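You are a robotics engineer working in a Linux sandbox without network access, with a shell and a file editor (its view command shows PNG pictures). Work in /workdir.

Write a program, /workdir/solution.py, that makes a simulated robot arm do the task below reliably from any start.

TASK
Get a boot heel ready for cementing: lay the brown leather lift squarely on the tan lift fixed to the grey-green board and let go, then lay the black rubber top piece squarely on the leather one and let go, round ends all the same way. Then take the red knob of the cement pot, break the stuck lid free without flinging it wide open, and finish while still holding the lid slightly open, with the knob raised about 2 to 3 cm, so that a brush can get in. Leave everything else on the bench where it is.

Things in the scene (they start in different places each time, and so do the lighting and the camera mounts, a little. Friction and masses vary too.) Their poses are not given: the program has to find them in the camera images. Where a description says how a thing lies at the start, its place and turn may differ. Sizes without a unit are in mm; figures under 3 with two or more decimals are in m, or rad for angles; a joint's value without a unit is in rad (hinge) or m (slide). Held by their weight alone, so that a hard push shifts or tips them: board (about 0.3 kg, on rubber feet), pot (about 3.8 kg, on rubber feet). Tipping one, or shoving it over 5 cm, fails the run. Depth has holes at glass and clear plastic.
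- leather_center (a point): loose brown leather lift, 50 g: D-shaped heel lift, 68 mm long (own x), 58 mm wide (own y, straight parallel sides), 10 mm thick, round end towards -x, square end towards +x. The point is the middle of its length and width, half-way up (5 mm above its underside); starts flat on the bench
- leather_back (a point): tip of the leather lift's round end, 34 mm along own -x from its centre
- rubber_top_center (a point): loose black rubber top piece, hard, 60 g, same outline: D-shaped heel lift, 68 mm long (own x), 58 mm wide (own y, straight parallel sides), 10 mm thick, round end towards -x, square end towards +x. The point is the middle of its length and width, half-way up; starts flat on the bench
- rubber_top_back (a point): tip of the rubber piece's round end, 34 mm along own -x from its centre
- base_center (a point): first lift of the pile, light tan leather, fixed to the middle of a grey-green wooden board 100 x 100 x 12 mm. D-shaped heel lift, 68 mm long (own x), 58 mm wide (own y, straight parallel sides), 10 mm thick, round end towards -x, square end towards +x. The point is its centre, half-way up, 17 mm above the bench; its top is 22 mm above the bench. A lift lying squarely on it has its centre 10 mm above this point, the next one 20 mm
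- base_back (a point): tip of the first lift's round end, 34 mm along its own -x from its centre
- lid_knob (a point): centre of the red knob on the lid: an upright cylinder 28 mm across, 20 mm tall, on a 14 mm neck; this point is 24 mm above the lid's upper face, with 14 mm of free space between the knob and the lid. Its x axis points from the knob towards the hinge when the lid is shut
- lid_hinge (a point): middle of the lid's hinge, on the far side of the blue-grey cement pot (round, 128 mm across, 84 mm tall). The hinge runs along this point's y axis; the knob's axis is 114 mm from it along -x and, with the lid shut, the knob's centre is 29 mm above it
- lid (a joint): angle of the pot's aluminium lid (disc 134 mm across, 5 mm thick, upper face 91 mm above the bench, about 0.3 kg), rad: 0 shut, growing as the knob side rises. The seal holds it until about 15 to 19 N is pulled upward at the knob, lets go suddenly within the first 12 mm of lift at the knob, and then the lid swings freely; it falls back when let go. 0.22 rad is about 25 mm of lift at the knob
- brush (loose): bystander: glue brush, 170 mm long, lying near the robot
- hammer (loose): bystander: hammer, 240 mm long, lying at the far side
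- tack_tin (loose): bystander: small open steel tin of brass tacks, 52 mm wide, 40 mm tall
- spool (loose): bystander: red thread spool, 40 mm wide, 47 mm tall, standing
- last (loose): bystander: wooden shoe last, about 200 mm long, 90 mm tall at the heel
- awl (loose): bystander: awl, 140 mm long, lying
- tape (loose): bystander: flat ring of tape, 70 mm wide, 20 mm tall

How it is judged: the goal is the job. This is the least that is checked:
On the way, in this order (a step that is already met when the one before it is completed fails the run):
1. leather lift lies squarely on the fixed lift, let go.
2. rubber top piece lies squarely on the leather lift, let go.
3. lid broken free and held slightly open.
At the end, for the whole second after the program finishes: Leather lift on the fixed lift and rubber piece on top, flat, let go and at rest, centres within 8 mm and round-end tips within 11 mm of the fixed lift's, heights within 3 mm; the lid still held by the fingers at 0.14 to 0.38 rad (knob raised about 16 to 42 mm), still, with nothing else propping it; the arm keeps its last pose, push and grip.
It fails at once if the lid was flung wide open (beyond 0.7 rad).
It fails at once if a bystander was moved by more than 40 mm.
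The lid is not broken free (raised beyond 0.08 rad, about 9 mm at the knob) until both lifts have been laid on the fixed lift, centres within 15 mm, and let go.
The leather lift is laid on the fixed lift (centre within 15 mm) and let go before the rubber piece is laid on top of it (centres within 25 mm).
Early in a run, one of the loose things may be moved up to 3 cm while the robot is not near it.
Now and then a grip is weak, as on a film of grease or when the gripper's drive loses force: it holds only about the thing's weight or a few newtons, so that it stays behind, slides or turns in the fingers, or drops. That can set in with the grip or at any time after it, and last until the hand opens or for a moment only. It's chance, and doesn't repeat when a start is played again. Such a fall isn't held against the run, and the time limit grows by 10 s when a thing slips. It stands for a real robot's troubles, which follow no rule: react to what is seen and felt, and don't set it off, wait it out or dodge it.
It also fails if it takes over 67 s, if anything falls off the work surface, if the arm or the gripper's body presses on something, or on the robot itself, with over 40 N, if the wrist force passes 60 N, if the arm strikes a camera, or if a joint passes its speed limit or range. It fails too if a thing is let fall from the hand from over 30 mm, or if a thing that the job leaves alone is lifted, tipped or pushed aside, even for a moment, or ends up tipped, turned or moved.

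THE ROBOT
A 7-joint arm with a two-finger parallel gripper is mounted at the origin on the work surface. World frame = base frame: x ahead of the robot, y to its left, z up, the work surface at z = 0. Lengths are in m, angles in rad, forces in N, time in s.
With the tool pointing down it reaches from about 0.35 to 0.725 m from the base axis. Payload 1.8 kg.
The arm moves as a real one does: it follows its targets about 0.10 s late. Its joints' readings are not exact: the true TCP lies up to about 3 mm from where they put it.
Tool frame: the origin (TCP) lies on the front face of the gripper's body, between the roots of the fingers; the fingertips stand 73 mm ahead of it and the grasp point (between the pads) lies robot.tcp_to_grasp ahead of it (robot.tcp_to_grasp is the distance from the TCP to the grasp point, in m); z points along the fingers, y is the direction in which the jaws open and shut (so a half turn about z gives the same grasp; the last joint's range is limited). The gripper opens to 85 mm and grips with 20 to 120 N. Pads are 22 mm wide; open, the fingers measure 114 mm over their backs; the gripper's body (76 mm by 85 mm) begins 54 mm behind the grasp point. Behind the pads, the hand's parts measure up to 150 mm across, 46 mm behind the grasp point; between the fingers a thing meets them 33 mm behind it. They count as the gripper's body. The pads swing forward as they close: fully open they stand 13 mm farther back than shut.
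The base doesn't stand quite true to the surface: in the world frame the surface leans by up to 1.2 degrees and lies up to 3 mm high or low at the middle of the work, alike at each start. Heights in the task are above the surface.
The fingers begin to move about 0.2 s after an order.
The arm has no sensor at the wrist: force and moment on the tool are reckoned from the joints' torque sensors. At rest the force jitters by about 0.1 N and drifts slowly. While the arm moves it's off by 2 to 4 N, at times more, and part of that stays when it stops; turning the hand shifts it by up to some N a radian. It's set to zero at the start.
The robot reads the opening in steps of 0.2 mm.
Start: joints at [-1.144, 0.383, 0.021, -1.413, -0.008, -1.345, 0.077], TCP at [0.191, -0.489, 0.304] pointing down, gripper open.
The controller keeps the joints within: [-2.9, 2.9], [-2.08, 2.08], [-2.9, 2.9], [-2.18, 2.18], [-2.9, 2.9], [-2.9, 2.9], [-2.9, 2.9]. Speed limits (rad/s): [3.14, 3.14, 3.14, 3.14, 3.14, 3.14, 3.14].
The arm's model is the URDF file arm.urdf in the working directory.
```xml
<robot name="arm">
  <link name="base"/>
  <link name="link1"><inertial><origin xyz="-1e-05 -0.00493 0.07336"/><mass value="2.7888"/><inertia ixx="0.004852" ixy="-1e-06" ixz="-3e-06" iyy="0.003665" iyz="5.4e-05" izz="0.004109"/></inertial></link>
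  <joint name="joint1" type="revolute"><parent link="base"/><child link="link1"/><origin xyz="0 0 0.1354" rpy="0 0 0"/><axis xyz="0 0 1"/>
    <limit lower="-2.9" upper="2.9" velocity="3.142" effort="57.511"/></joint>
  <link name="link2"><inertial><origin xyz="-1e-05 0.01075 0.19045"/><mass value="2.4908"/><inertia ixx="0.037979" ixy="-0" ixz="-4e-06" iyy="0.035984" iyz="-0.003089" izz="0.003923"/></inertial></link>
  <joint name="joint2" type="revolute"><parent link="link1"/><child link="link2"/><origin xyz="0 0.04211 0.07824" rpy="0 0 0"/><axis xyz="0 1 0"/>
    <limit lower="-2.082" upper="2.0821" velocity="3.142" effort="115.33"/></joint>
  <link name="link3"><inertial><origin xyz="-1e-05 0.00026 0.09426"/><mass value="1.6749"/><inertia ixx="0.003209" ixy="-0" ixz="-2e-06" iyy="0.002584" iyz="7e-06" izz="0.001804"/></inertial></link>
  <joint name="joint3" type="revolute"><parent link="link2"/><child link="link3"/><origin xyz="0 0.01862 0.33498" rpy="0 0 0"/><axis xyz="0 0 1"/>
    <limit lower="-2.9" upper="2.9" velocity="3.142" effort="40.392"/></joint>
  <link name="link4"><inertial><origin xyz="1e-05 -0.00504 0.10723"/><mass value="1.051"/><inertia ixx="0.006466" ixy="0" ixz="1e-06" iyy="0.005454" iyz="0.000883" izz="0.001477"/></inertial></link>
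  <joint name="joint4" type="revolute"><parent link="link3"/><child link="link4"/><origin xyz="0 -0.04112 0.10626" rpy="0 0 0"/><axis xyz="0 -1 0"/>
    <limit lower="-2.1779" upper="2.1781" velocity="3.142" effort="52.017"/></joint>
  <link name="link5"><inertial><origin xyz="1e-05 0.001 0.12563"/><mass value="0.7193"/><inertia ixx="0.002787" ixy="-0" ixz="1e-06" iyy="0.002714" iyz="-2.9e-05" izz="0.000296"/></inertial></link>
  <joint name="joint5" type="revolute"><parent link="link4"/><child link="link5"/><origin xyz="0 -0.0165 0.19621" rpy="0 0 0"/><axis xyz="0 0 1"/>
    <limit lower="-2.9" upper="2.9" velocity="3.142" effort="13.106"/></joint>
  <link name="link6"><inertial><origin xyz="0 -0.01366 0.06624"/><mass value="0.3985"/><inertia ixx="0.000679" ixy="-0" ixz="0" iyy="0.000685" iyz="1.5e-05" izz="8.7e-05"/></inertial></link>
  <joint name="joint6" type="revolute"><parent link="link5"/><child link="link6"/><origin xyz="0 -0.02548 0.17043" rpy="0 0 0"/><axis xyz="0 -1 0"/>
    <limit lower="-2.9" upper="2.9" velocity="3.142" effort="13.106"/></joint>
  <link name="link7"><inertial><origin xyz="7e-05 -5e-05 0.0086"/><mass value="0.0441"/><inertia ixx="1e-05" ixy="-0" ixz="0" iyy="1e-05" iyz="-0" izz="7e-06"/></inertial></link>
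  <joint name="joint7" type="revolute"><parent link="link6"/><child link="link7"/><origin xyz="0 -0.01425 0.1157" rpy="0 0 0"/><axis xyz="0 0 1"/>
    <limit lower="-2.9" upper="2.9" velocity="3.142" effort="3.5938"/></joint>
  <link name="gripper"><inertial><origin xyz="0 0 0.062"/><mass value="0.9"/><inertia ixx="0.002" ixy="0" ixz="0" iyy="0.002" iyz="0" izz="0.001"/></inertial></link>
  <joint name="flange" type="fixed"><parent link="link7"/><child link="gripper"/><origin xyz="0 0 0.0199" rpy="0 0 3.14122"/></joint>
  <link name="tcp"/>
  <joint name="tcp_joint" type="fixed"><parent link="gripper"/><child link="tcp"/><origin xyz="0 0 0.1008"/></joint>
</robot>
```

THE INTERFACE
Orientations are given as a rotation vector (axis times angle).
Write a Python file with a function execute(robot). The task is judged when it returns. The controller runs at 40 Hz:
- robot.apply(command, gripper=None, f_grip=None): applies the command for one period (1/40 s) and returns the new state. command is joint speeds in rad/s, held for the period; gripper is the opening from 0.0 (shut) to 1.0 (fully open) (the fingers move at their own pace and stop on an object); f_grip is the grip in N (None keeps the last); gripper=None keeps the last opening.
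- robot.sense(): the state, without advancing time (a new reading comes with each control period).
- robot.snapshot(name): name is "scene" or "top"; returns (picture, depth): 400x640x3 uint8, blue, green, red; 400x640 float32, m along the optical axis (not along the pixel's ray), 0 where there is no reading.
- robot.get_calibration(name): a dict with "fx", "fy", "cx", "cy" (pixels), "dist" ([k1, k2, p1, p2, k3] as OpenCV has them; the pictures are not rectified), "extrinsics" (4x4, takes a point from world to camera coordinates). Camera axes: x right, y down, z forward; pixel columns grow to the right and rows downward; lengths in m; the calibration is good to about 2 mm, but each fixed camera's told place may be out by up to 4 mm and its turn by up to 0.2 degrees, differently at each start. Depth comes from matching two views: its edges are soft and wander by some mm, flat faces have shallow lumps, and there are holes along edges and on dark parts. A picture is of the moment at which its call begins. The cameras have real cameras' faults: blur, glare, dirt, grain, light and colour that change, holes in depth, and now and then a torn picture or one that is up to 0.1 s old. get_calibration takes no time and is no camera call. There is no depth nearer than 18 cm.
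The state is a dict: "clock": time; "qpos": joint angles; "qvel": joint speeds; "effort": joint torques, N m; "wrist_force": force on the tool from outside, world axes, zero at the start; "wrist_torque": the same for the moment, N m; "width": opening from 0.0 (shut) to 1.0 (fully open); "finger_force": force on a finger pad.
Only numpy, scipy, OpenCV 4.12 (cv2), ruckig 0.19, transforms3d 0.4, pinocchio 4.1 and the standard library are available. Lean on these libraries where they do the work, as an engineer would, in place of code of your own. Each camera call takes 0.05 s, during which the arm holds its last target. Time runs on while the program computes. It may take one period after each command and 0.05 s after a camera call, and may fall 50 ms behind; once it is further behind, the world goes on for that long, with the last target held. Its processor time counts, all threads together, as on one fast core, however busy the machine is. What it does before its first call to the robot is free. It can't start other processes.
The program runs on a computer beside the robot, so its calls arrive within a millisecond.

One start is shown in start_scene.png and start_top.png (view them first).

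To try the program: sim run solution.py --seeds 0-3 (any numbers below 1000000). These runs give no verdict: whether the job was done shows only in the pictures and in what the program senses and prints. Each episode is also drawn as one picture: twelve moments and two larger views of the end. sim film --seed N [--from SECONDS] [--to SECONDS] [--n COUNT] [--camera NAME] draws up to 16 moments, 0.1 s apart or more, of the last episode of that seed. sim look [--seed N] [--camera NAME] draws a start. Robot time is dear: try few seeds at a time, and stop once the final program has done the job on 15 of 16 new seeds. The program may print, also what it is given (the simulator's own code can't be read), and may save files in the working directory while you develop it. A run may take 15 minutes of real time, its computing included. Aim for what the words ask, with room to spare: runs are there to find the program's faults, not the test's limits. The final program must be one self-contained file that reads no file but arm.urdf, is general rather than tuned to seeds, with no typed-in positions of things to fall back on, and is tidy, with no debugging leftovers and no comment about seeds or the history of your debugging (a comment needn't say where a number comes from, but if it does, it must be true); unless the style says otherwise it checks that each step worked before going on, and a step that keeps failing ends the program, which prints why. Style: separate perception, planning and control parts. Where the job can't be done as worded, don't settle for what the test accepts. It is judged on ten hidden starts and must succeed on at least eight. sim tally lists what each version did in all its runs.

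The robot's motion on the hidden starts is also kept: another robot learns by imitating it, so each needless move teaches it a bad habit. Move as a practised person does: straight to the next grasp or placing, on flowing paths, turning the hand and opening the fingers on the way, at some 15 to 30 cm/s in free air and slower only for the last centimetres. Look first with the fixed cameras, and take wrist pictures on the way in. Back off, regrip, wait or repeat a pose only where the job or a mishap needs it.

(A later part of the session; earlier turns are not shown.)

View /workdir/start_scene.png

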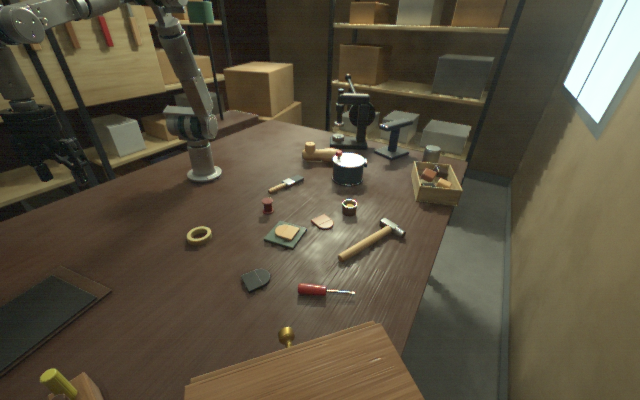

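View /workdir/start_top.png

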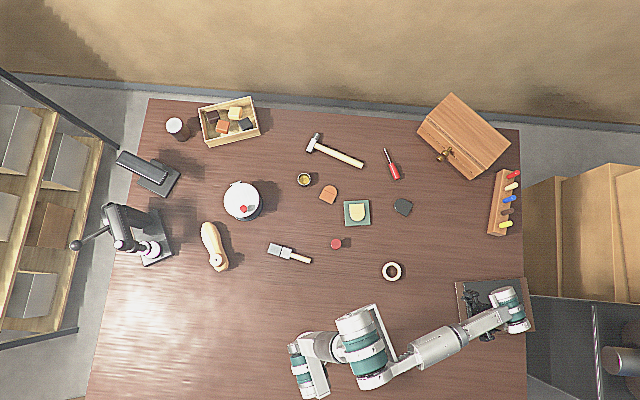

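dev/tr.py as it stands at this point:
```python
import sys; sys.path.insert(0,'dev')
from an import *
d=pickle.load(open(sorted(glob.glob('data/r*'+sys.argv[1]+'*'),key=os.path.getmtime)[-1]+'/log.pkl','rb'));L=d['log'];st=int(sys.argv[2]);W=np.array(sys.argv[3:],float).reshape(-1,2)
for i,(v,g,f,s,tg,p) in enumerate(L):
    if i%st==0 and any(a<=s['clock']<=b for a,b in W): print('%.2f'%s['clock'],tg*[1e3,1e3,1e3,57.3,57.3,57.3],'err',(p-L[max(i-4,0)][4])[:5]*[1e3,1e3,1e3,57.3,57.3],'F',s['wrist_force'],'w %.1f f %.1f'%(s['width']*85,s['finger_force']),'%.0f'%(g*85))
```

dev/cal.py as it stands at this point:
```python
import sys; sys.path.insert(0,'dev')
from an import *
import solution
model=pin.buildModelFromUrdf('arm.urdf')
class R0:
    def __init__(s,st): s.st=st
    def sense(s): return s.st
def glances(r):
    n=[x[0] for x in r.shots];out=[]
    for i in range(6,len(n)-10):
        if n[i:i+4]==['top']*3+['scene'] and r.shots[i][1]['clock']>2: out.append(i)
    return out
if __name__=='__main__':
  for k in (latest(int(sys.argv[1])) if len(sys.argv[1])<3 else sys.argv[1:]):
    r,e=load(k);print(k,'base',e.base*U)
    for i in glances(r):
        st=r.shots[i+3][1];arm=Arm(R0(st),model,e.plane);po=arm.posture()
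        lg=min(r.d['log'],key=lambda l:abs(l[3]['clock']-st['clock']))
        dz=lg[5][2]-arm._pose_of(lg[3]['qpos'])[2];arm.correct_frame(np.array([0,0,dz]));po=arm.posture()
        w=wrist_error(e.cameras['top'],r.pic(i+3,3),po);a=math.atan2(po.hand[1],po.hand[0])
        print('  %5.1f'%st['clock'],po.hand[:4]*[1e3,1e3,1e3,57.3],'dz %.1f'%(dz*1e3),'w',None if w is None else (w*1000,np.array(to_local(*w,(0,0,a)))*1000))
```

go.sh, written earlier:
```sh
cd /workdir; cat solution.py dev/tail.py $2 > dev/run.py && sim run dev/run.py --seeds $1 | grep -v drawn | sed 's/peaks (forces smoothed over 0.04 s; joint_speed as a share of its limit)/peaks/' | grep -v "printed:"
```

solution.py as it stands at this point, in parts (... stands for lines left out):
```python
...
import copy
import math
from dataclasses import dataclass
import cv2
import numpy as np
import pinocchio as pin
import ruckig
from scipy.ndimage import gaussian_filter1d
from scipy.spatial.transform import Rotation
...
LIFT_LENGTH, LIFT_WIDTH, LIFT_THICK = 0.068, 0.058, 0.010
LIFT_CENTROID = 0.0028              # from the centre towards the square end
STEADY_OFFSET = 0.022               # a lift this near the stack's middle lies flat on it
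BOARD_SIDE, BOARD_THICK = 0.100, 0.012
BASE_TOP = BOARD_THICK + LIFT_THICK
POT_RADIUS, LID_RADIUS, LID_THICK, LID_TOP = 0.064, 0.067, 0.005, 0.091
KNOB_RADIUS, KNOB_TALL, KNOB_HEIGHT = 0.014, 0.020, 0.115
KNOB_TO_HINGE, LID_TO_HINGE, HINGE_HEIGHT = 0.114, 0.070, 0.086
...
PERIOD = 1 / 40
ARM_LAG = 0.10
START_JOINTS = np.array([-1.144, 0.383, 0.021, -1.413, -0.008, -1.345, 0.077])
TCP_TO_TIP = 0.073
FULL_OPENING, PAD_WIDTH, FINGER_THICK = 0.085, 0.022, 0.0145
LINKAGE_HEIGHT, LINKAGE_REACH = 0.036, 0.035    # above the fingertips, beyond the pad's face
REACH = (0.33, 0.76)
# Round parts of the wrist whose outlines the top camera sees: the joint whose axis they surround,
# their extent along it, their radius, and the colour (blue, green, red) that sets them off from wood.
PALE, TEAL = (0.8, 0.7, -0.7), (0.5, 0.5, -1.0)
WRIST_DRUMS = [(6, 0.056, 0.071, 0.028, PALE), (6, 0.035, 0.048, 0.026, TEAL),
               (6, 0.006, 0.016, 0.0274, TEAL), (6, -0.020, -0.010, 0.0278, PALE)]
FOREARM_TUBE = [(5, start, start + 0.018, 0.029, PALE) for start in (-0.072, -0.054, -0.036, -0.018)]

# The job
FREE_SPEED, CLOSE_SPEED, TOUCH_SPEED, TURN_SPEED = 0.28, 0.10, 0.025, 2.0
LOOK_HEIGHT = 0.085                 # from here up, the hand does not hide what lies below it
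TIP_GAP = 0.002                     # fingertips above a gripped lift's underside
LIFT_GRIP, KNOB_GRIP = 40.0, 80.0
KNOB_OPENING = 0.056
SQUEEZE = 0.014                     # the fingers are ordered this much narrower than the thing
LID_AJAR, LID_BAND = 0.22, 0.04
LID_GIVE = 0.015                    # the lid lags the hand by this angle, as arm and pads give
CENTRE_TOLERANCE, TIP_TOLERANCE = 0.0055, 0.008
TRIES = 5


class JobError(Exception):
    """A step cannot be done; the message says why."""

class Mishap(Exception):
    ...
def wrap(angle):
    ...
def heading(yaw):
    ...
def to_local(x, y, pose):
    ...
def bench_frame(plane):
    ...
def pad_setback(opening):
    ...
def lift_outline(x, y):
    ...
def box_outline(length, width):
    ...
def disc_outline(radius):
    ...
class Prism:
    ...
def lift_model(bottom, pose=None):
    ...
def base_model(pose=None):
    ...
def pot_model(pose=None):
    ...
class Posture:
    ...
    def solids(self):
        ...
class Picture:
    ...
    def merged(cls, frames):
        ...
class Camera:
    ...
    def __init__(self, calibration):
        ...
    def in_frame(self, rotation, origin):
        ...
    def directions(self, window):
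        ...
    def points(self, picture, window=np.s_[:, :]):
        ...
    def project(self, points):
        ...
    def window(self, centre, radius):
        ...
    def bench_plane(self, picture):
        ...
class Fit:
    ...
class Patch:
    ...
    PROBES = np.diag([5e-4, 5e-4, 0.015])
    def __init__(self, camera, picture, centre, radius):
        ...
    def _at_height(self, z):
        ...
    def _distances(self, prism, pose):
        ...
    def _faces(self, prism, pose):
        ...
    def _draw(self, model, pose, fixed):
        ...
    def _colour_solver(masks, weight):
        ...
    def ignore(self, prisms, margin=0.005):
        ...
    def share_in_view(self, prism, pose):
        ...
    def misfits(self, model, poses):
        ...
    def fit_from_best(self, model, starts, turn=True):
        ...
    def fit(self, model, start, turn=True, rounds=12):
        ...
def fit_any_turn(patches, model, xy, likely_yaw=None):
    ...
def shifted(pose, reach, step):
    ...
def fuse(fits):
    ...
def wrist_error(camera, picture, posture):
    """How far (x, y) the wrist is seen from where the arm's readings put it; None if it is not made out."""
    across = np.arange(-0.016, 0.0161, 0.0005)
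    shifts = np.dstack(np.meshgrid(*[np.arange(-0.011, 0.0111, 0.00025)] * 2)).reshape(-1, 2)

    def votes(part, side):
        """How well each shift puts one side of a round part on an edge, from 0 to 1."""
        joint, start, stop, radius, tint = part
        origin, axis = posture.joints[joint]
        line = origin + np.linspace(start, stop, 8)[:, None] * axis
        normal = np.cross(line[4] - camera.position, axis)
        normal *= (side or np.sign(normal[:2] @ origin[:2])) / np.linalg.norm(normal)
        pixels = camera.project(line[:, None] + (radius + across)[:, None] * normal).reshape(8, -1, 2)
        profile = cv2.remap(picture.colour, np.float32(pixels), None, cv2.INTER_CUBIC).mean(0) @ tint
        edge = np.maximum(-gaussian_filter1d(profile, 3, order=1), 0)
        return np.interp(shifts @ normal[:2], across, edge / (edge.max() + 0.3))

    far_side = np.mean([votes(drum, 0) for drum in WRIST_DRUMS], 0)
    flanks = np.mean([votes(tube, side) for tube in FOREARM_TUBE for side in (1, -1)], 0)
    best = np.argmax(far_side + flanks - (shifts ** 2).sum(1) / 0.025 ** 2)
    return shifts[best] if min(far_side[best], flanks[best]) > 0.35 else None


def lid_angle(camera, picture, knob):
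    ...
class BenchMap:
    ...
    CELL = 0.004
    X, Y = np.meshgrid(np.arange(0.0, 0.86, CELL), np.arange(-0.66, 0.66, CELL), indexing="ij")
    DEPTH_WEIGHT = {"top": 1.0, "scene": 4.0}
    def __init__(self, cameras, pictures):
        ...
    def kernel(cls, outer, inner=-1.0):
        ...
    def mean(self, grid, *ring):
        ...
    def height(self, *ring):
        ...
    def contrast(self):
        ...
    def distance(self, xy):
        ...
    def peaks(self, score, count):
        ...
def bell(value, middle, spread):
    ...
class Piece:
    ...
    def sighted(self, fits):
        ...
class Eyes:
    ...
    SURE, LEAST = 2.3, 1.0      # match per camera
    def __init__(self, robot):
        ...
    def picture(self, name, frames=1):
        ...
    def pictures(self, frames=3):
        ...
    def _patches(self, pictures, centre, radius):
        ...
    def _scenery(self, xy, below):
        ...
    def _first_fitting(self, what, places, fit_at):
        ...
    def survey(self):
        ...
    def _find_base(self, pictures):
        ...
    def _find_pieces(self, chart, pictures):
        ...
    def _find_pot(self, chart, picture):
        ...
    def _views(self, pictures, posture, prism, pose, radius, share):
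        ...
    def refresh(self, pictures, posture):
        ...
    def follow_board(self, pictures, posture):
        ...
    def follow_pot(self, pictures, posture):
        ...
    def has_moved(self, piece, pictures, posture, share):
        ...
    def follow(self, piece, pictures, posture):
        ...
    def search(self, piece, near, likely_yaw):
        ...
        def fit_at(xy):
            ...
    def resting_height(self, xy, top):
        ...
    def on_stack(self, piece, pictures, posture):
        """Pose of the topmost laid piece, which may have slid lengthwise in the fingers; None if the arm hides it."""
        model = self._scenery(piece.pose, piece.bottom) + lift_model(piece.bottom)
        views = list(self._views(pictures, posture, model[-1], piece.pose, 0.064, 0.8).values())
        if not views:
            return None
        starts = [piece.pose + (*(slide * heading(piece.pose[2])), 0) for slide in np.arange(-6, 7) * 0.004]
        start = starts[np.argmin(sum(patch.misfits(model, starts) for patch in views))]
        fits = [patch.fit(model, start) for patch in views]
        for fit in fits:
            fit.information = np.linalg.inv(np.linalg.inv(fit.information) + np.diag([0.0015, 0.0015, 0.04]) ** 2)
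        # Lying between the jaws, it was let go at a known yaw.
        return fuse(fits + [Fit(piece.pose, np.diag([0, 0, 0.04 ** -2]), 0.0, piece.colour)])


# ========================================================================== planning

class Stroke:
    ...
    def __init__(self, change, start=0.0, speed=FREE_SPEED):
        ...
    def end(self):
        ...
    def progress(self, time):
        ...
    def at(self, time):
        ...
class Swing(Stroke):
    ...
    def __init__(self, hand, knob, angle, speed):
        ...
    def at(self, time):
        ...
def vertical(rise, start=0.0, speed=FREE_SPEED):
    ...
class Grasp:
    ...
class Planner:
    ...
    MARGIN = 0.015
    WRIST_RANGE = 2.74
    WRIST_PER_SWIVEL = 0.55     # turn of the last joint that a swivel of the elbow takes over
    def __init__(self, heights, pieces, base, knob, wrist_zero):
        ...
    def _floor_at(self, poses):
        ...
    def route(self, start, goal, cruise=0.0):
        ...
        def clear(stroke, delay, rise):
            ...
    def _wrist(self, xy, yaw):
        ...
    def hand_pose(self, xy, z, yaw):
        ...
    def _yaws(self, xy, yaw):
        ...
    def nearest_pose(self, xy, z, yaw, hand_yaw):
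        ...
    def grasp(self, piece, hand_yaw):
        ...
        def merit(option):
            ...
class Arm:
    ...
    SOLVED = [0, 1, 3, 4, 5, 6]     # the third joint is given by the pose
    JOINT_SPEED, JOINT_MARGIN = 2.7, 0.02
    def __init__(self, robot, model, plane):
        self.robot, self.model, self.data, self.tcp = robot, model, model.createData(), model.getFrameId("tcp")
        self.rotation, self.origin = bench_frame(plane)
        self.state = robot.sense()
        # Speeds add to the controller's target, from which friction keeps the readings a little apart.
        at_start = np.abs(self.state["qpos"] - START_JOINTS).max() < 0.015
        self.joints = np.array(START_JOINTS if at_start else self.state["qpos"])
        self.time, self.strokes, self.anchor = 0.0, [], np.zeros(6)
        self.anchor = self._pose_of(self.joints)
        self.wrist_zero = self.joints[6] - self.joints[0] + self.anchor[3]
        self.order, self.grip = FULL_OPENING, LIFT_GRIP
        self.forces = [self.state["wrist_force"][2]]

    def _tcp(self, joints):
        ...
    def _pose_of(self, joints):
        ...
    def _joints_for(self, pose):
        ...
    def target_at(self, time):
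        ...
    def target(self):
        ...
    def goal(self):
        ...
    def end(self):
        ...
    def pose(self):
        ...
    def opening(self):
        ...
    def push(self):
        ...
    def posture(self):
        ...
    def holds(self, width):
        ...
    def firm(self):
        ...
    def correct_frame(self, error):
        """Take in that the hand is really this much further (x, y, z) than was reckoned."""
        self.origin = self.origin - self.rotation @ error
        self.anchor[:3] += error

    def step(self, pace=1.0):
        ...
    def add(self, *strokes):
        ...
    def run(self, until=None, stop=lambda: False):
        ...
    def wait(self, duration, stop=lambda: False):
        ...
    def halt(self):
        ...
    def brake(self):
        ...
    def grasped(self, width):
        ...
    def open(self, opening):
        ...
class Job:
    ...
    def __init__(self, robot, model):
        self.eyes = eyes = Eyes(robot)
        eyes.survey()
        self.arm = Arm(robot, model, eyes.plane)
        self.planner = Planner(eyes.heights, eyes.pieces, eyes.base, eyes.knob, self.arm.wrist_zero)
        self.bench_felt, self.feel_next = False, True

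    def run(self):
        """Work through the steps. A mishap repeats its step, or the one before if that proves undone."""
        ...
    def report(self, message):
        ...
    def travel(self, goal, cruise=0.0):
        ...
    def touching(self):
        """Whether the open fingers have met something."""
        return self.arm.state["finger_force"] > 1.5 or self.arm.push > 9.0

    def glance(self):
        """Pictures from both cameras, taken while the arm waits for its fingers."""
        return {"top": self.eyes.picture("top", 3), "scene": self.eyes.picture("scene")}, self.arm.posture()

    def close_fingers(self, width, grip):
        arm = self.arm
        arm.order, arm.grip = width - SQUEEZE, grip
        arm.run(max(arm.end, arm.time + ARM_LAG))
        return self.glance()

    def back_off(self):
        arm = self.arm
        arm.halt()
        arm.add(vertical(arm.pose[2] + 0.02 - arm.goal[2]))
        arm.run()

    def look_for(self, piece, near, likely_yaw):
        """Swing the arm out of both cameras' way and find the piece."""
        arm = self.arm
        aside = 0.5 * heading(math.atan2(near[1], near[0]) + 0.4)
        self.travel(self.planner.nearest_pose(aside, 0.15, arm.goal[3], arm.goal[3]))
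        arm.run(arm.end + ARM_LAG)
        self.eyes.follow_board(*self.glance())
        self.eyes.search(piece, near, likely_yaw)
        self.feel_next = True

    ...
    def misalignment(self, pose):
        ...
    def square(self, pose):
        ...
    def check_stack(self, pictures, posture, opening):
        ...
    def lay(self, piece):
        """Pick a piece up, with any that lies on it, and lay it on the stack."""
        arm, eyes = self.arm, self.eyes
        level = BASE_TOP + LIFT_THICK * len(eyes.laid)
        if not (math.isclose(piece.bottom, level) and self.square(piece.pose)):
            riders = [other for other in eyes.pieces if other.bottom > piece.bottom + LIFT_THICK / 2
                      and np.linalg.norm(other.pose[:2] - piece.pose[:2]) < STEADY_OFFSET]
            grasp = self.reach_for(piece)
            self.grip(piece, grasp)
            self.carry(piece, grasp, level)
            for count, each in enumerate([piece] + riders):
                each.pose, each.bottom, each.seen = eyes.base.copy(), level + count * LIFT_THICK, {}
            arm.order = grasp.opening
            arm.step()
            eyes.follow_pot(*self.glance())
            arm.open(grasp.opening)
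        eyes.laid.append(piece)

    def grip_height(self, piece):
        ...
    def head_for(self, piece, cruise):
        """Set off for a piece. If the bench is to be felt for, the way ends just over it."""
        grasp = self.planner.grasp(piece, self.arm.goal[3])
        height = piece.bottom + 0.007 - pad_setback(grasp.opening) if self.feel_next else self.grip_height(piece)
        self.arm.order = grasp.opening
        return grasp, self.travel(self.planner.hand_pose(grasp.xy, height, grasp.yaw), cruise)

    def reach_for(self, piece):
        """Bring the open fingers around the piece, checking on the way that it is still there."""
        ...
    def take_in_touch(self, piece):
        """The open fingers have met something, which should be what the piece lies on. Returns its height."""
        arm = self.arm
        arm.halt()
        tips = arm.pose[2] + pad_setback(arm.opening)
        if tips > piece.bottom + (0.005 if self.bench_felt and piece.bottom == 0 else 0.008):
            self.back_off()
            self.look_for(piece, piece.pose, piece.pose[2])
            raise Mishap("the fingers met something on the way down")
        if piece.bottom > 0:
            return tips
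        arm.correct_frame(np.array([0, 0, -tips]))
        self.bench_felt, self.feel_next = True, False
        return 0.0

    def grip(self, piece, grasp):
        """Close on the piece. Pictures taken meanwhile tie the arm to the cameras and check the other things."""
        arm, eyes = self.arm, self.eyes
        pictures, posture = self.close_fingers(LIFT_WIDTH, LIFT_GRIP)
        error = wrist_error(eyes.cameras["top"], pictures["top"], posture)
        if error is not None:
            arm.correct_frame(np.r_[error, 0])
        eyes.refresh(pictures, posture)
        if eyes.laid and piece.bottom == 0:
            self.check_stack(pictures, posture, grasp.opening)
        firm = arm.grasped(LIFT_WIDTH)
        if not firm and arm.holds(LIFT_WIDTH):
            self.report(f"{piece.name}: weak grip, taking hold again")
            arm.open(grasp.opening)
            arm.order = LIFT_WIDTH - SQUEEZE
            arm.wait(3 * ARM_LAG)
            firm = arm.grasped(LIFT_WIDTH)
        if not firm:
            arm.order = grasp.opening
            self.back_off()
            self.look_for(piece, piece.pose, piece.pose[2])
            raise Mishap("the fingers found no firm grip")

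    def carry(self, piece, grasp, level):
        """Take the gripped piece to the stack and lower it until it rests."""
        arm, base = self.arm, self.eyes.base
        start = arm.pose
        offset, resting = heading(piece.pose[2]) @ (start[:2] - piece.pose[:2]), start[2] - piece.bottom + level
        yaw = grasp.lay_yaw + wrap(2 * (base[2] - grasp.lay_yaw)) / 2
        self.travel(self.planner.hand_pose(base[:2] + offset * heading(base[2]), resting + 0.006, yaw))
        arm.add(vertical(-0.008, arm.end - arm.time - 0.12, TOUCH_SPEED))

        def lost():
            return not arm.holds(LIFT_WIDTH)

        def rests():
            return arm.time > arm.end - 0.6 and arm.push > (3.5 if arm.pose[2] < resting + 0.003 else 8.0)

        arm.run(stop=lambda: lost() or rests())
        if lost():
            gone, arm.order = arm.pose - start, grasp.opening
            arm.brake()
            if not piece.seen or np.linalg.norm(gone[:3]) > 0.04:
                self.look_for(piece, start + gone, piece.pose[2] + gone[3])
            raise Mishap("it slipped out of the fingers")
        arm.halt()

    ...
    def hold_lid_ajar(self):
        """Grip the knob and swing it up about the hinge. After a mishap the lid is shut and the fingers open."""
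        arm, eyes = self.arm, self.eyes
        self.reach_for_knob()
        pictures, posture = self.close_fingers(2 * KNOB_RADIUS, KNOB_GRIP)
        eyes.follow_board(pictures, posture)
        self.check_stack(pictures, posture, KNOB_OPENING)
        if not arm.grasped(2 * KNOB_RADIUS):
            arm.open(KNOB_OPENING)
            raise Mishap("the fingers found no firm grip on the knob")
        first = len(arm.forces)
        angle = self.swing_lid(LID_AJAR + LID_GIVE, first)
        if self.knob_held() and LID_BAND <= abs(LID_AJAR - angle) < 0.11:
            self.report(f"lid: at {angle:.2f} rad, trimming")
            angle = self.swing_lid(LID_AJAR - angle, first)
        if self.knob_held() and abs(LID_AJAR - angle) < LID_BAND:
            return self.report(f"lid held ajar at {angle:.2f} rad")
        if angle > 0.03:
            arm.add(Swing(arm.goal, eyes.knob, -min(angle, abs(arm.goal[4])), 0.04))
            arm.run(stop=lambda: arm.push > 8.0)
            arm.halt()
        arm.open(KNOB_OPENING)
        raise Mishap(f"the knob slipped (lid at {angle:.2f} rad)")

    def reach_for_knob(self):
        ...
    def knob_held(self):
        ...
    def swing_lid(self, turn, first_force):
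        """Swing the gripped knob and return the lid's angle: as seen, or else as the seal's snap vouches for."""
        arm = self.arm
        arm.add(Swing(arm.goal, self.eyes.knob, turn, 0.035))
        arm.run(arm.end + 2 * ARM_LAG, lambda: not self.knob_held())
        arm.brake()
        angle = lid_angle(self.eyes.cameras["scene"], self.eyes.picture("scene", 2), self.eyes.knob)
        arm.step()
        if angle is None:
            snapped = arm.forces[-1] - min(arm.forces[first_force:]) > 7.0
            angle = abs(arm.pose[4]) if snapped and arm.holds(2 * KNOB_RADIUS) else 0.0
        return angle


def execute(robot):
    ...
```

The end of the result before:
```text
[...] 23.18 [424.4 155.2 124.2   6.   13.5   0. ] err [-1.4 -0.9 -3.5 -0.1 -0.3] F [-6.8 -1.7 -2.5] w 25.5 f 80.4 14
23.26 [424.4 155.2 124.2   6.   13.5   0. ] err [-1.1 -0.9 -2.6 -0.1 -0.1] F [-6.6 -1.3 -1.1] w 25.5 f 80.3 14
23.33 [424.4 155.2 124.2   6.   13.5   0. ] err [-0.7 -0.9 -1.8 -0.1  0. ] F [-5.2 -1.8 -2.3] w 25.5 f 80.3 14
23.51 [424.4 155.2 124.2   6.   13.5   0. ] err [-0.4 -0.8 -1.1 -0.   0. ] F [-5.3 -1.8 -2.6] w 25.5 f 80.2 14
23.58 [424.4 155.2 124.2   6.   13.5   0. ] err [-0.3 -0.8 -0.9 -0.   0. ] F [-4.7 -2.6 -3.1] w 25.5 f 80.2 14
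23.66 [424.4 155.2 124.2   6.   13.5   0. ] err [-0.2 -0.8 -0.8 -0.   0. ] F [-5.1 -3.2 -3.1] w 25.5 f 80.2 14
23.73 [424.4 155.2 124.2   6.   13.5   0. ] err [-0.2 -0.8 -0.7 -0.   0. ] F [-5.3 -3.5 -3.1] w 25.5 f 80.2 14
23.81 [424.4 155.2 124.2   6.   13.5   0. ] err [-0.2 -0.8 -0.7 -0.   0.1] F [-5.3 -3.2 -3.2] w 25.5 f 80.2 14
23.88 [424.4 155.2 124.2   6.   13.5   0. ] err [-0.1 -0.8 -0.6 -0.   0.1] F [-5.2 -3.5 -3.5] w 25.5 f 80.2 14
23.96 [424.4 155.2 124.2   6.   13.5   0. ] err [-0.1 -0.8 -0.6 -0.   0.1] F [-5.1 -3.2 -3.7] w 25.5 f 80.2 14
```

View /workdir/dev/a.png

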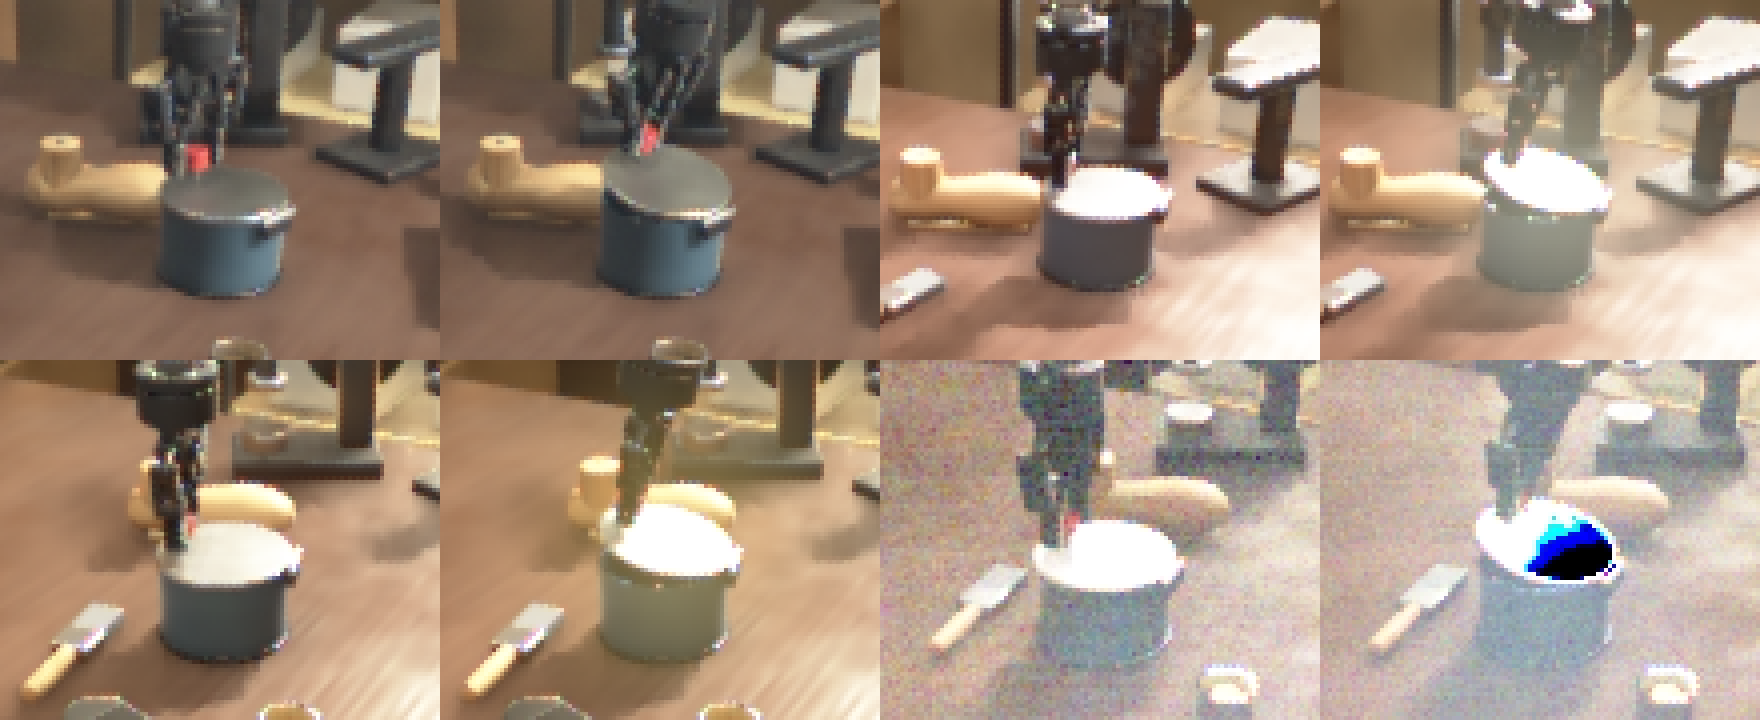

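```bash
cd /workdir && python3 - <<'E'
s=open('solution.py').read()
def rep(a,b):
    global s
    assert s.count(a)==1,a
    s=s.replace(a,b)
rep("""for start in (-0.072, -0.054, -0.036, -0.018)]
""","""for start in (-0.072, -0.054, -0.036, -0.018)]
WRIST_BIAS = (0.0027, 0.0012)       # outward and to the left of the seen wrist; measured from where lifts landed
""")
rep('''    """How far (x, y) the wrist is seen from where the arm's readings put it; None if it is not made out."""''',
'''    """How far (x, y) the hand is from where the arm's readings put it; None if the wrist is not made out."""''')
rep("""    return shifts[best] if min(far_side[best], flanks[best]) > 0.35 else None
""","""    if min(far_side[best], flanks[best]) < 0.35:
        return None
    bearing = math.atan2(posture.hand[1], posture.hand[0])
    return shifts[best] + WRIST_BIAS[0] * heading(bearing) + WRIST_BIAS[1] * heading(bearing + np.pi / 2)
""")
rep("""LID_AJAR, LID_BAND = 0.22, 0.04
LID_GIVE = 0.015                    # the lid lags the hand by this angle, as arm and pads give
""","""LID_AJAR, LID_LEAST = 0.23, 0.185   # the knob raised 25 and 20 mm
""")
rep("""        self.rotation, self.origin = bench_frame(plane)
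        self.state""","""        self.rotation, self.origin = bench_frame(plane)
        self.correction = np.zeros(3)
        self.state""")
rep("""        self.anchor[:3] += error
""","""        self.correction = self.correction + error
        self.anchor[:3] += error
""")
rep("""        self.bench_felt, self.feel_next = False, True

""","""        self.bench_felt, self.feel_next = False, True
        self.stack_correction = None    # of the arm's readings, as seen with the hand at the stack

""")
rep("""    def close_fingers(self, width, grip):""","""    def tie_arm_to_cameras(self, pictures, posture):
        error = wrist_error(self.eyes.cameras["top"], pictures["top"], posture)
        if error is not None:
            self.arm.correct_frame(np.r_[error, 0])

    def close_fingers(self, width, grip):""")
rep("""        error = wrist_error(eyes.cameras["top"], pictures["top"], posture)
        if error is not None:
            arm.correct_frame(np.r_[error, 0])
        eyes.refresh""","""        self.tie_arm_to_cameras(pictures, posture)
        eyes.refresh""")
rep("""            arm.order = grasp.opening
            arm.step()
            eyes.follow_pot(*self.glance())
            arm.open(grasp.opening)
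        eyes.laid.append(piece)
""","""            self.let_go(grasp)
        eyes.laid.append(piece)
""")
rep("""        yaw = grasp.lay_yaw + wrap""","""        if self.stack_correction is not None:
            arm.correct_frame((self.stack_correction - arm.correction) * (1, 1, 0))
        yaw = grasp.lay_yaw + wrap""")
rep("""        arm.halt()

    # ---- the lid
""","""        arm.halt()

    def let_go(self, grasp):
        arm = self.arm
        arm.order = grasp.opening
        arm.step()
        pictures, posture = self.glance()
        self.tie_arm_to_cameras(pictures, posture)
        self.stack_correction = arm.correction
        self.eyes.follow_pot(pictures, posture)
        arm.open(grasp.opening)

    # ---- the lid
""")
rep("""        angle = self.swing_lid(LID_AJAR + LID_GIVE, first)
        if self.knob_held() and LID_BAND <= abs(LID_AJAR - angle) < 0.11:
            self.report(f"lid: at {angle:.2f} rad, trimming")
            angle = self.swing_lid(LID_AJAR - angle, first)
        if self.knob_held() and abs(LID_AJAR - angle) < LID_BAND:
""","""        angle = self.swing_lid(LID_AJAR, first)
        if self.knob_held() and LID_AJAR / 2 < angle < LID_LEAST:
            self.report(f"lid: only at {angle:.2f} rad, raising it further")
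            angle = self.swing_lid(LID_AJAR - angle, first)
        if self.knob_held() and angle >= LID_LEAST:
""")
rep("""        angle = lid_angle(self.eyes.cameras["scene"], self.eyes.picture("scene", 2), self.eyes.knob)
        arm.step()
        if angle is None:
            snapped = arm.forces[-1] - min(arm.forces[first_force:]) > 7.0
            angle = abs(arm.pose[4]) if snapped and arm.holds(2 * KNOB_RADIUS) else 0.0
        return angle
""","""        seen = self.eyes.see_lid(2)
        if seen is None or seen < LID_LEAST:
            seen = self.eyes.see_lid(5)
        arm.step()
        tilt = abs(arm.pose[4])     # the lid can lag the hand, but not lead it
        if seen is not None:
            return min(seen, tilt)
        snapped = arm.forces[-1] - min(arm.forces[first_force:]) > 7.0
        return tilt if snapped and arm.holds(2 * KNOB_RADIUS) else 0.0
""")
rep("""        return fuse(fits + [Fit(piece.pose, np.diag([0, 0, 0.04 ** -2]), 0.0, piece.colour)])
""","""        return fuse(fits + [Fit(piece.pose, np.diag([0, 0, 0.04 ** -2]), 0.0, piece.colour)])

    def see_lid(self, frames):
        return lid_angle(self.cameras["scene"], self.picture("scene", frames), self.knob)
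""")
open('solution.py','w').write(s)
E
python3 -c "
import math
for a in (.23,.185,.27): print(114*math.sin(a)+29*(math.cos(a)-1))"
sh dev/go.sh 4-7; python3 dev/an.py 4
```

```text
25.22576313816735
20.475056090473412
29.356739777137577
seed 4: ran (19.45 s, 0.6 s of it while the program computed)
  peaks: {'wrist_N': 13.32, 'joint_speed': 0.66}
      8.8 s  leather lift laid: centre 0.6 mm and tip 0.9 mm off
      9.5 s  rubber top piece: it slipped out of the fingers
     10.8 s  leather lift laid: centre 0.7 mm and tip 0.9 mm off
     15.4 s  rubber top piece laid: centre 1.3 mm and tip 1.1 mm off
     16.8 s  lid held ajar at 0.22 rad
    saved r89840_28021
seed 5: ran (21.47 s, 0.62 s of it while the program computed)
  peaks: {'wrist_N': 18.46, 'joint_speed': 0.83}
       board moved [ 18.7 -13.9  -0.5]
      9.3 s  leather lift laid: centre 2.8 mm and tip 2.7 mm off
     10.0 s  rubber top piece: it slipped out of the fingers
     10.6 s  rubber top piece: has shifted
     12.0 s  leather lift laid: centre 2.2 mm and tip 2.1 mm off
     17.5 s  rubber top piece laid: centre 2.6 mm and tip 3.7 mm off
     18.8 s  lid held ajar at 0.22 rad
    saved r73451_28023
seed 6: ran (26.9 s, 0.82 s of it while the program computed)
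  peaks: {'wrist_N': 16.28, 'joint_speed': 0.47}
       board moved [ 3.4 -1.3 -0.6]
     10.4 s  leather lift laid: centre 0.7 mm and tip 0.2 mm off
       board moved [-3.9  2.1  0.9]
     16.5 s  rubber top piece laid: centre 5.7 mm and tip 5.9 mm off
     17.0 s  rubber top piece: it lies askew
     22.9 s  rubber top piece laid: centre 4.6 mm and tip 4.7 mm off
     24.2 s  lid held ajar at 0.19 rad
    saved r94198_28022
seed 7: ran (20.15 s, 0.95 s of it while the program computed)
  peaks: {'wrist_N': 12.85, 'joint_speed': 0.52}
       pot moved [23.   8.3 -0.3]
      9.5 s  leather lift laid: centre 0.8 mm and tip 1.1 mm off
     16.1 s  rubber top piece laid: centre 0.6 mm and tip 0.6 mm off
     17.4 s  lid held ajar at 0.22 rad
    saved r26815_28024
4 run
data/r26815_28024 base [ 535.9 -254.5  348.9] L [535.6  -6.7 339.5] R [454.7 -64.3 174.3]
     4.9 wrist [541.   -7.2  -4.2 -20.2] [ 1.  -1.8]
     7.3 wrist [ 543.  -255.4   17.4  -11.5] [0.2 0.2]
     9.5 wrist [449.9 -64.1  -1.9  -5.7] [ 0.6 -0.4]
     9.5 on_stack leather lift [ 0.4  0.6 -0.6]
    12.9 wrist [ 539.5 -254.8   30.1 -190.9] [ 0.5 -0.1]
    16.0 on_stack rubber top piece [ 0.5  0.2 -0.1]
    17.4 lid_angle 0.22499999999999987 pitch 0.23
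data/r89840_28021 base [464.3  69.7 343.4] L [ 579.5 -137.1  286.8] R [ 449.9 -130.6  223.5]
     4.3 wrist [ 580.9 -142.3   -4.2  -73. ] [-0.1 -2. ]
     6.6 wrist [471.7  67.2  17.4 -17.1] [0.8 2.3]
     8.7 wrist [ 446.1 -134.1   -2.    43.6] [-0.6 -1.6]
     8.7 on_stack leather lift [ 0.2  0.6 -0.4]
    10.7 wrist [ 446.5 -134.3   -1.7   43.4] [-0.6 -1.6]
    10.7 on_stack leather lift [ 0.2  0.7 -0.4]
    13.3 wrist [469.4  67.9  29.7 163.3] [ 0.3 -0.2]
    15.4 on_stack rubber top piece [-0.5 -1.2 -0.3]
    16.7 lid_angle 0.22499999999999987 pitch -0.23
data/r94198_28022 base [ 587.4 -156.9   -4.5] L [452.2 -19.  126. ] R [610.7 -28.2 138.9]
     4.7 wrist [448.7 -16.1  -4.2 -53.9] [1.2 0.6]
     7.5 wrist [ 591.9 -156.9   17.2 -184.4] [ 1.2 -2. ]
    10.3 wrist [606.9 -25.3  -1.7 -41.1] [-0.   1.1]
    10.3 on_stack leather lift [0.1 0.7 1. ]
    13.3 wrist [ 595.8 -158.2   30.4 -185. ] [0.4 0.2]
    16.4 on_stack rubber top piece [ 5.2 -2.2  0.9]
    19.8 wrist [ 597.4 -158.6   30.1   -3.3] [-0.3 -0. ]
    20.2 wrist [ 597.3 -158.9   29.9   -3.4] [-0.6 -0.5]
    22.8 on_stack rubber top piece [ 4.6 -0.9  0.1]
    24.2 lid_angle 0.1899999999999999 pitch 0.23
data/r73451_28023 base [ 490.8 -278.9  351.5] L [529.4 -14.2 239. ] R [ 638.8 -136.3   91.4]
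     4.7 wrist [ 526.   -17.2   -4.1 -120.5] [ 1.7 -0.4]
     7.2 wrist [ 513.4 -293.9   17.4   -8.9] [-0.8  0.5]
     9.3 wrist [ 638.7 -131.3   -2.   -88.8] [ 0.6 -0.6]
     9.3 on_stack leather lift [-2.6 -0.9 -0.2]
    10.7 follow scene True [ 1.4  6.1 -4.1]
    12.0 wrist [ 632.7 -129.9   -2.4  -92.7] [ 0.1 -1.1]
    12.0 on_stack leather lift [-2.1 -0.7 -0.6]
    14.3 wrist [ 513.4 -292.9   28.2 -188.8] [-0.1 -0. ]
    17.4 on_stack rubber top piece [ 1.5 -2.2  2. ]
    18.8 lid_angle 0.21999999999999986 pitch 0.23
```

View /workdir/dev/a.png

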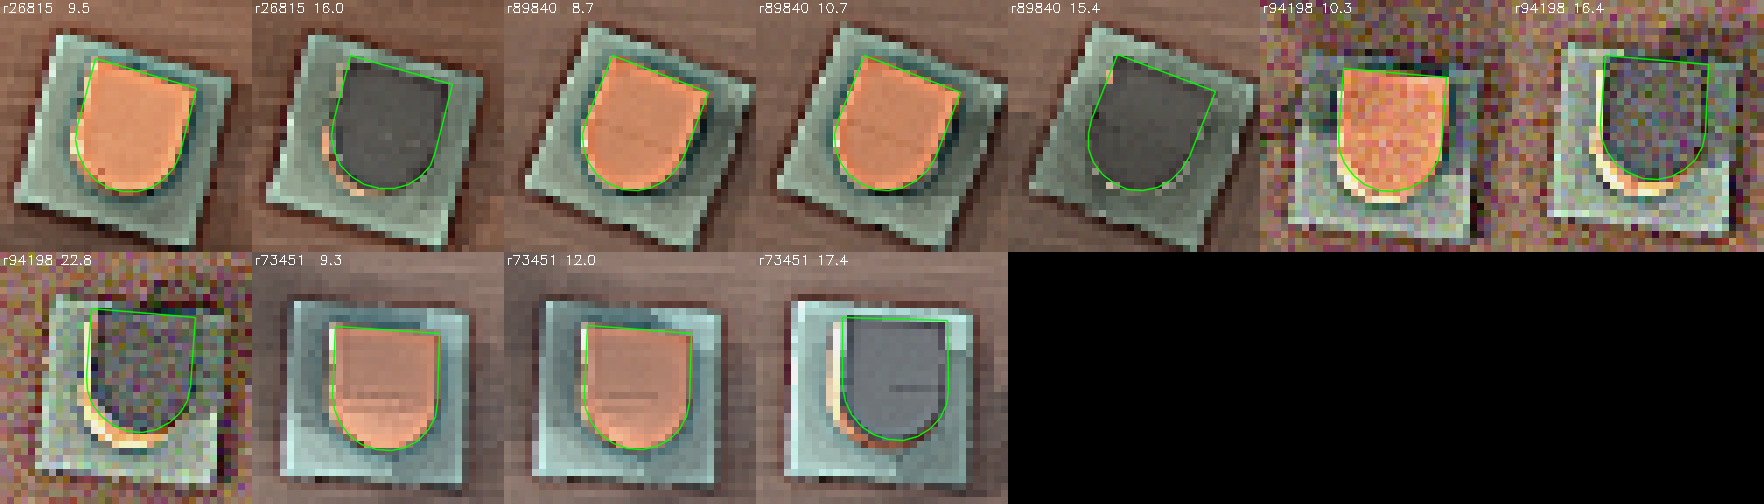

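```bash
cd /workdir && python3 dev/tr.py 94198 2 18.9 20.6; cat > dev/t17.py <<'E'
import sys; sys.path.insert(0,'dev')
from cal import *
def post(r,e,i):
    st=r.shots[i+3][1];arm=Arm(R0(st),model,e.plane)
    lg=min(r.d['log'],key=lambda l:abs(l[3]['clock']-st['clock']))
    arm.correct_frame((lg[5]-arm._pose_of(lg[3]['qpos']))[:3]);return arm.posture(),st['clock']
if __name__=='__main__':
  for k in latest(int(sys.argv[1])):
    r,e=load(k);print(k);b0=e.base.copy();ev={i:(a,res) for n,i,a,res in r.d['ev'] if n=='on_stack'};bs={i:a for n,i,a,res in r.d['ev'] if n=='base'}
    for i in glances(r):
        if i+4 not in bs: continue
        po,t=post(r,e,i);pics={'top':r.pic(i+3,3),'scene':r.pic(i+4,1)}
        laid=[]
        if i+4 in ev:
            a=ev[i+4][0];laid=[lift_model(BASE_TOP+.01*j,p)[0] for j,p in enumerate(a[2])]
        s='  %5.1f '%t
        for n,p in e._views(pics,po,base_model()[0],e.base,0.10,0.5).items():
            f=p.fit_from_best(base_model()+laid,shifted(e.base,.028,.014));s+=' %s %.2f %s m%.1f sd%s'%(n,p.share_in_view(base_model()[0],e.base),(f.pose-e.base)*U,f.match,np.sqrt(np.diag(np.linalg.inv(f.information)))[:2]*1e3)
        print(s)
        if np.linalg.norm((bs[i+4]-e.base)[:2])>.008: e.base=bs[i+4]
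E
python3 dev/t17.py 8
```

```text
18.94 [ 595.5 -153.2  132.    -3.1    0.    -0. ] err [-3.   5.1  1.5  0.3  0.1] F [-4.9  0.6  1.6] w 80.0 f 0.0 80
18.99 [ 596.4 -156.9  121.4   -3.3    0.    -0. ] err [-1.8  3.5  2.4  0.3 -0.1] F [-4.3 -0.6  0.7] w 80.0 f 0.0 80
19.04 [ 596.8 -158.6  108.8   -3.4    0.    -0. ] err [-1.8  1.8  3.6  0.2 -0.1] F [-4.3  0.   0.7] w 80.0 f 0.0 80
19.09 [ 597.  -159.    95.    -3.4    0.    -0. ] err [-1.   0.6  5.4  0.1 -0.1] F [-2.7  0.3  0.5] w 80.0 f 0.0 80
19.14 [ 597.  -159.    81.1   -3.4    0.     0. ] err [ 1.2 -0.4  7.4  0.1 -0.3] F [-3.3  0.   2.8] w 80.0 f 0.0 80
19.19 [ 597.  -159.    67.4   -3.4    0.     0. ] err [ 2.1 -0.7  8.3  0.  -0.4] F [-2.9 -0.1  1.7] w 80.0 f 0.0 80
19.24 [ 597.  -159.    55.    -3.4    0.     0. ] err [ 2.2 -0.3  8.5 -0.  -0.3] F [-2.5 -1.   0.2] w 80.0 f 0.0 80
19.29 [ 597.  -159.    44.7   -3.4    0.     0. ] err [ 2.2 -0.1  8.5 -0.  -0.3] F [-3.8  0.6  1.3] w 80.0 f 0.0 80
19.34 [ 597.  -159.    37.2   -3.4    0.     0. ] err [ 2.1 -0.1  8.1 -0.  -0.3] F [-4.4 -0.3  0.6] w 80.0 f 0.0 80
19.39 [ 597.  -159.    32.6   -3.4    0.     0. ] err [ 1.9  0.2  7.2 -0.  -0.2] F [-2.8 -0.3 -0.2] w 80.0 f 0.0 80
19.44 [ 597.  -159.    30.4   -3.4    0.     0. ] err [ 1.7  0.4  6.  -0.  -0.2] F [-2.9 -0.8  0.6] w 80.0 f 0.0 80
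19.49 [ 597.  -159.    29.8   -3.4    0.     0. ] err [ 1.5  0.4  4.6  0.  -0.2] F [-3.7 -0.5 -0.8] w 80.0 f 0.0 80
19.54 [ 597.  -159.    29.7   -3.4    0.     0. ] err [ 1.3  0.4  3.2  0.  -0.1] F [-3.  -0.4 -0.1] w 80.0 f 0.0 80
19.59 [ 597.  -159.    29.7   -3.4    0.     0. ] err [ 1.2  0.5  2.1  0.  -0.1] F [-2.7 -1.1  0.1] w 80.0 f 0.0 44
19.64 [ 597.  -159.    29.7   -3.4    0.     0. ] err [ 1.1  0.5  1.4  0.  -0.1] F [-2.6 -1.2 -0. ] w 80.0 f 0.0 44
19.89 [ 596.6 -159.    29.7   -3.4    0.     0. ] err [ 0.1  0.4  0.3  0.1 -0. ] F [-2.7 -0.2  2.4] w 60.4 f 0.0 44
19.94 [ 596.6 -159.    29.7   -3.4    0.     0. ] err [-0.   0.8  0.3 -0.1 -0. ] F [-3.4 -0.6  0.3] w 56.1 f 42.5 44
19.99 [ 596.8 -158.9   29.9   -3.4    0.     0. ] err [ 0.9  0.2  0.5  0.  -0. ] F [-3.9  0.3  1.7] w 56.1 f 42.2 44
20.24 [ 596.2 -159.5   29.9   -3.4    0.     0. ] err [ 0.1 -0.4  0.2 -0.  -0.1] F [-3.   1.   0.7] w 62.0 f 0.0 80
20.29 [ 596.2 -159.5   29.9   -3.4    0.     0. ] err [-1.4 -0.1 -1.  -0.1  0.1] F [-4.  -1.   1.5] w 69.0 f 0.0 80
20.34 [ 596.2 -159.5   30.    -3.4    0.     0. ] err [-2.1 -0.1 -0.9  0.   0.4] F [-4.2 -0.6 -0.4] w 75.7 f 0.0 80
20.39 [ 596.2 -159.3   31.    -3.4    0.     0. ] err [-2.3  0.4 -1.  -0.1  0.4] F [-4.3 -0.3 -0.2] w 79.8 f 0.0 80
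20.44 [ 596.  -158.3   33.8   -3.4    0.     0. ] err [-2.2  0.4 -1.1 -0.   0.4] F [-3.5  0.1  0.6] w 80.0 f 0.0 80
20.49 [ 595.3 -155.6   39.2   -3.2    0.     0. ] err [-2.2  0.2 -2.2 -0.   0.4] F [-4.4 -0.9  0.6] w 80.0 f 0.0 80
20.54 [ 593.9 -150.4   47.5   -3.     0.     0. ] err [-2.1 -0.9 -4.6 -0.1  0.4] F [-3.3 -2.5 -1.3] w 80.0 f 0.0 80
20.59 [ 591.9 -142.3   58.5   -2.6    0.     0. ] err [-1.6 -2.5 -6.2 -0.1  0.3] F [-3.  -2.5 -2.2] w 80.0 f 0.0 80
data/r97535_18178
    4.3  top 0.84 [-0.2 -0.1 -0.1] m2.7 sd[0.7 0.7] scene 1.00 [-0.   0.1 -0.1] m5.7 sd[1.5 1.5]
    8.6  top 1.00 [ 0.8 -0.4 -0.4] m1.9 sd[0.7 0.7] scene 1.00 [ 0.6  0.1 -0. ] m2.6 sd[1.5 1.5]
   13.4  top 1.00 [-0.3 -0.6 -0.2] m1.6 sd[0.7 0.7] scene 1.00 [ 0.3 -0.4 -0.1] m2.7 sd[1.5 1.5]
data/r20401_18175
    3.7  top 1.00 [-0.  -0.1 -0.1] m3.3 sd[0.7 0.6] scene 1.00 [ 0.  -0.   0.1] m3.3 sd[1.4 1.4]
    8.7  top 1.00 [ 0.2  0.2 -0.1] m1.3 sd[0.7 0.7] scene 1.00 [-0.7 -0.2  0. ] m2.1 sd[1.4 1.4]
   14.0  top 1.00 [-0.2  0.3 -0. ] m1.7 sd[0.7 0.7] scene 1.00 [-0.4 -0.6  0.2] m2.1 sd[1.4 1.4]
data/r17330_18174
    4.7  top 0.96 [-0.1  0.   0.1] m2.8 sd[0.6 0.6]
    9.0  top 1.00 [-0.1 -1.   0.1] m1.2 sd[0.6 0.6] scene 1.00 [-0.3 -1.   1.8] m2.8 sd[1.5 1.5]
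   14.4  top 1.00 [ 1.3 -0.2 -0.5] m1.0 sd[0.7 0.6] scene 1.00 [ 0.1 -0.7 -0.5] m2.9 sd[1.5 1.6]
data/r30907_18173
    5.0  top 1.00 [ 0.1 -0.2 -0.2] m5.5 sd[0.6 0.6] scene 1.00 [ 0.2 -0.1 -0. ] m3.1 sd[1.2 1.2]
    9.9  top 1.00 [ 9.4 13.3 -0.3] m4.1 sd[0.6 0.6] scene 1.00 [ 9.7 14.2 -0.3] m1.7 sd[1.2 1.2]
   12.8  scene 0.64 [-9.7 -3.5  4.4] m1.5 sd[1.3 1.4]
   16.7  top 1.00 [ 0.2 -0.   0.1] m2.4 sd[0.7 0.6] scene 1.00 [ 1.1 -1.7  0.5] m1.4 sd[1.2 1.2]
   22.0  top 1.00 [0.3 0.3 0.1] m2.4 sd[0.7 0.6] scene 1.00 [ 1.7 -2.4  0.8] m1.1 sd[1.2 1.3]
data/r26815_28024
    4.9  top 1.00 [ 0.2 -0.2  0.2] m4.7 sd[0.6 0.6] scene 1.00 [-0.4 -0.3  0.3] m4.5 sd[1.3 1.3]
    9.5  top 1.00 [ 0.2 -0.3  0. ] m2.0 sd[0.6 0.6] scene 1.00 [ 0.4 -0.1  0.2] m1.2 sd[1.3 1.3]
   16.0  top 1.00 [0.  0.1 0.5] m2.1 sd[0.6 0.6] scene 1.00 [ 0.4 -0.6  0.7] m1.3 sd[1.3 1.3]
data/r89840_28021
    4.3  top 0.99 [ 0.  -0.2 -0.7] m4.2 sd[0.6 0.6]
    8.7  top 1.00 [ 0.5  0.1 -0.7] m2.1 sd[0.6 0.6] scene 1.00 [0.1 0.  0.7] m2.3 sd[1.7 1.7]
   10.7  top 1.00 [ 0.3  0.  -0.8] m2.2 sd[0.6 0.6] scene 1.00 [0.1 0.1 0.8] m2.3 sd[1.7 1.7]
   15.4  top 1.00 [ 0.3  0.4 -0.6] m2.1 sd[0.6 0.6] scene 1.00 [0.7 0.7 1.2] m2.2 sd[1.7 1.7]
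data/r94198_28022
    4.7  top 1.00 [ 0.2 -0.  -0.2] m2.6 sd[0.6 0.6] scene 1.00 [0.7 0.6 0.1] m3.0 sd[1.3 1.3]
   10.3  top 1.00 [ 3.4 -1.4 -0.6] m1.0 sd[0.7 0.7] scene 1.00 [ 0.2 -1.3  0. ] m0.7 sd[1.3 1.3]
   16.4  top 1.00 [-0.6  0.7  0.2] m1.1 sd[0.7 0.7] scene 1.00 [ 0.6 -1.6 -0.6] m1.1 sd[1.3 1.3]
   19.8  scene 0.66 [-0.5  0.7  1.1] m1.1 sd[1.4 1.4]
   22.8  top 1.00 [-0.5  0.3 -0.3] m1.1 sd[0.7 0.6] scene 1.00 [ 0.5 -1.6 -0.6] m1.1 sd[1.3 1.3]
data/r73451_28023
    4.7  top 1.00 [ 18.7 -13.9  -0.5] m5.1 sd[0.6 0.6] scene 1.00 [ 19.  -14.2   0.7] m3.7 sd[1.3 1.3]
    9.3  top 1.00 [-0.4 -0.2 -0.2] m2.1 sd[0.6 0.7] scene 1.00 [ 1.4 -0.7  1.1] m1.1 sd[1.3 1.3]
   12.0  top 1.00 [ 0.1 -0.4 -0.3] m2.1 sd[0.7 0.7] scene 1.00 [ 1.  -0.5  1.3] m1.2 sd[1.3 1.3]
   17.4  top 1.00 [ 0.2 -0.3 -0. ] m2.5 sd[0.6 0.6] scene 1.00 [ 0.4 -0.4  1. ] m1.6 sd[1.3 1.2]
```

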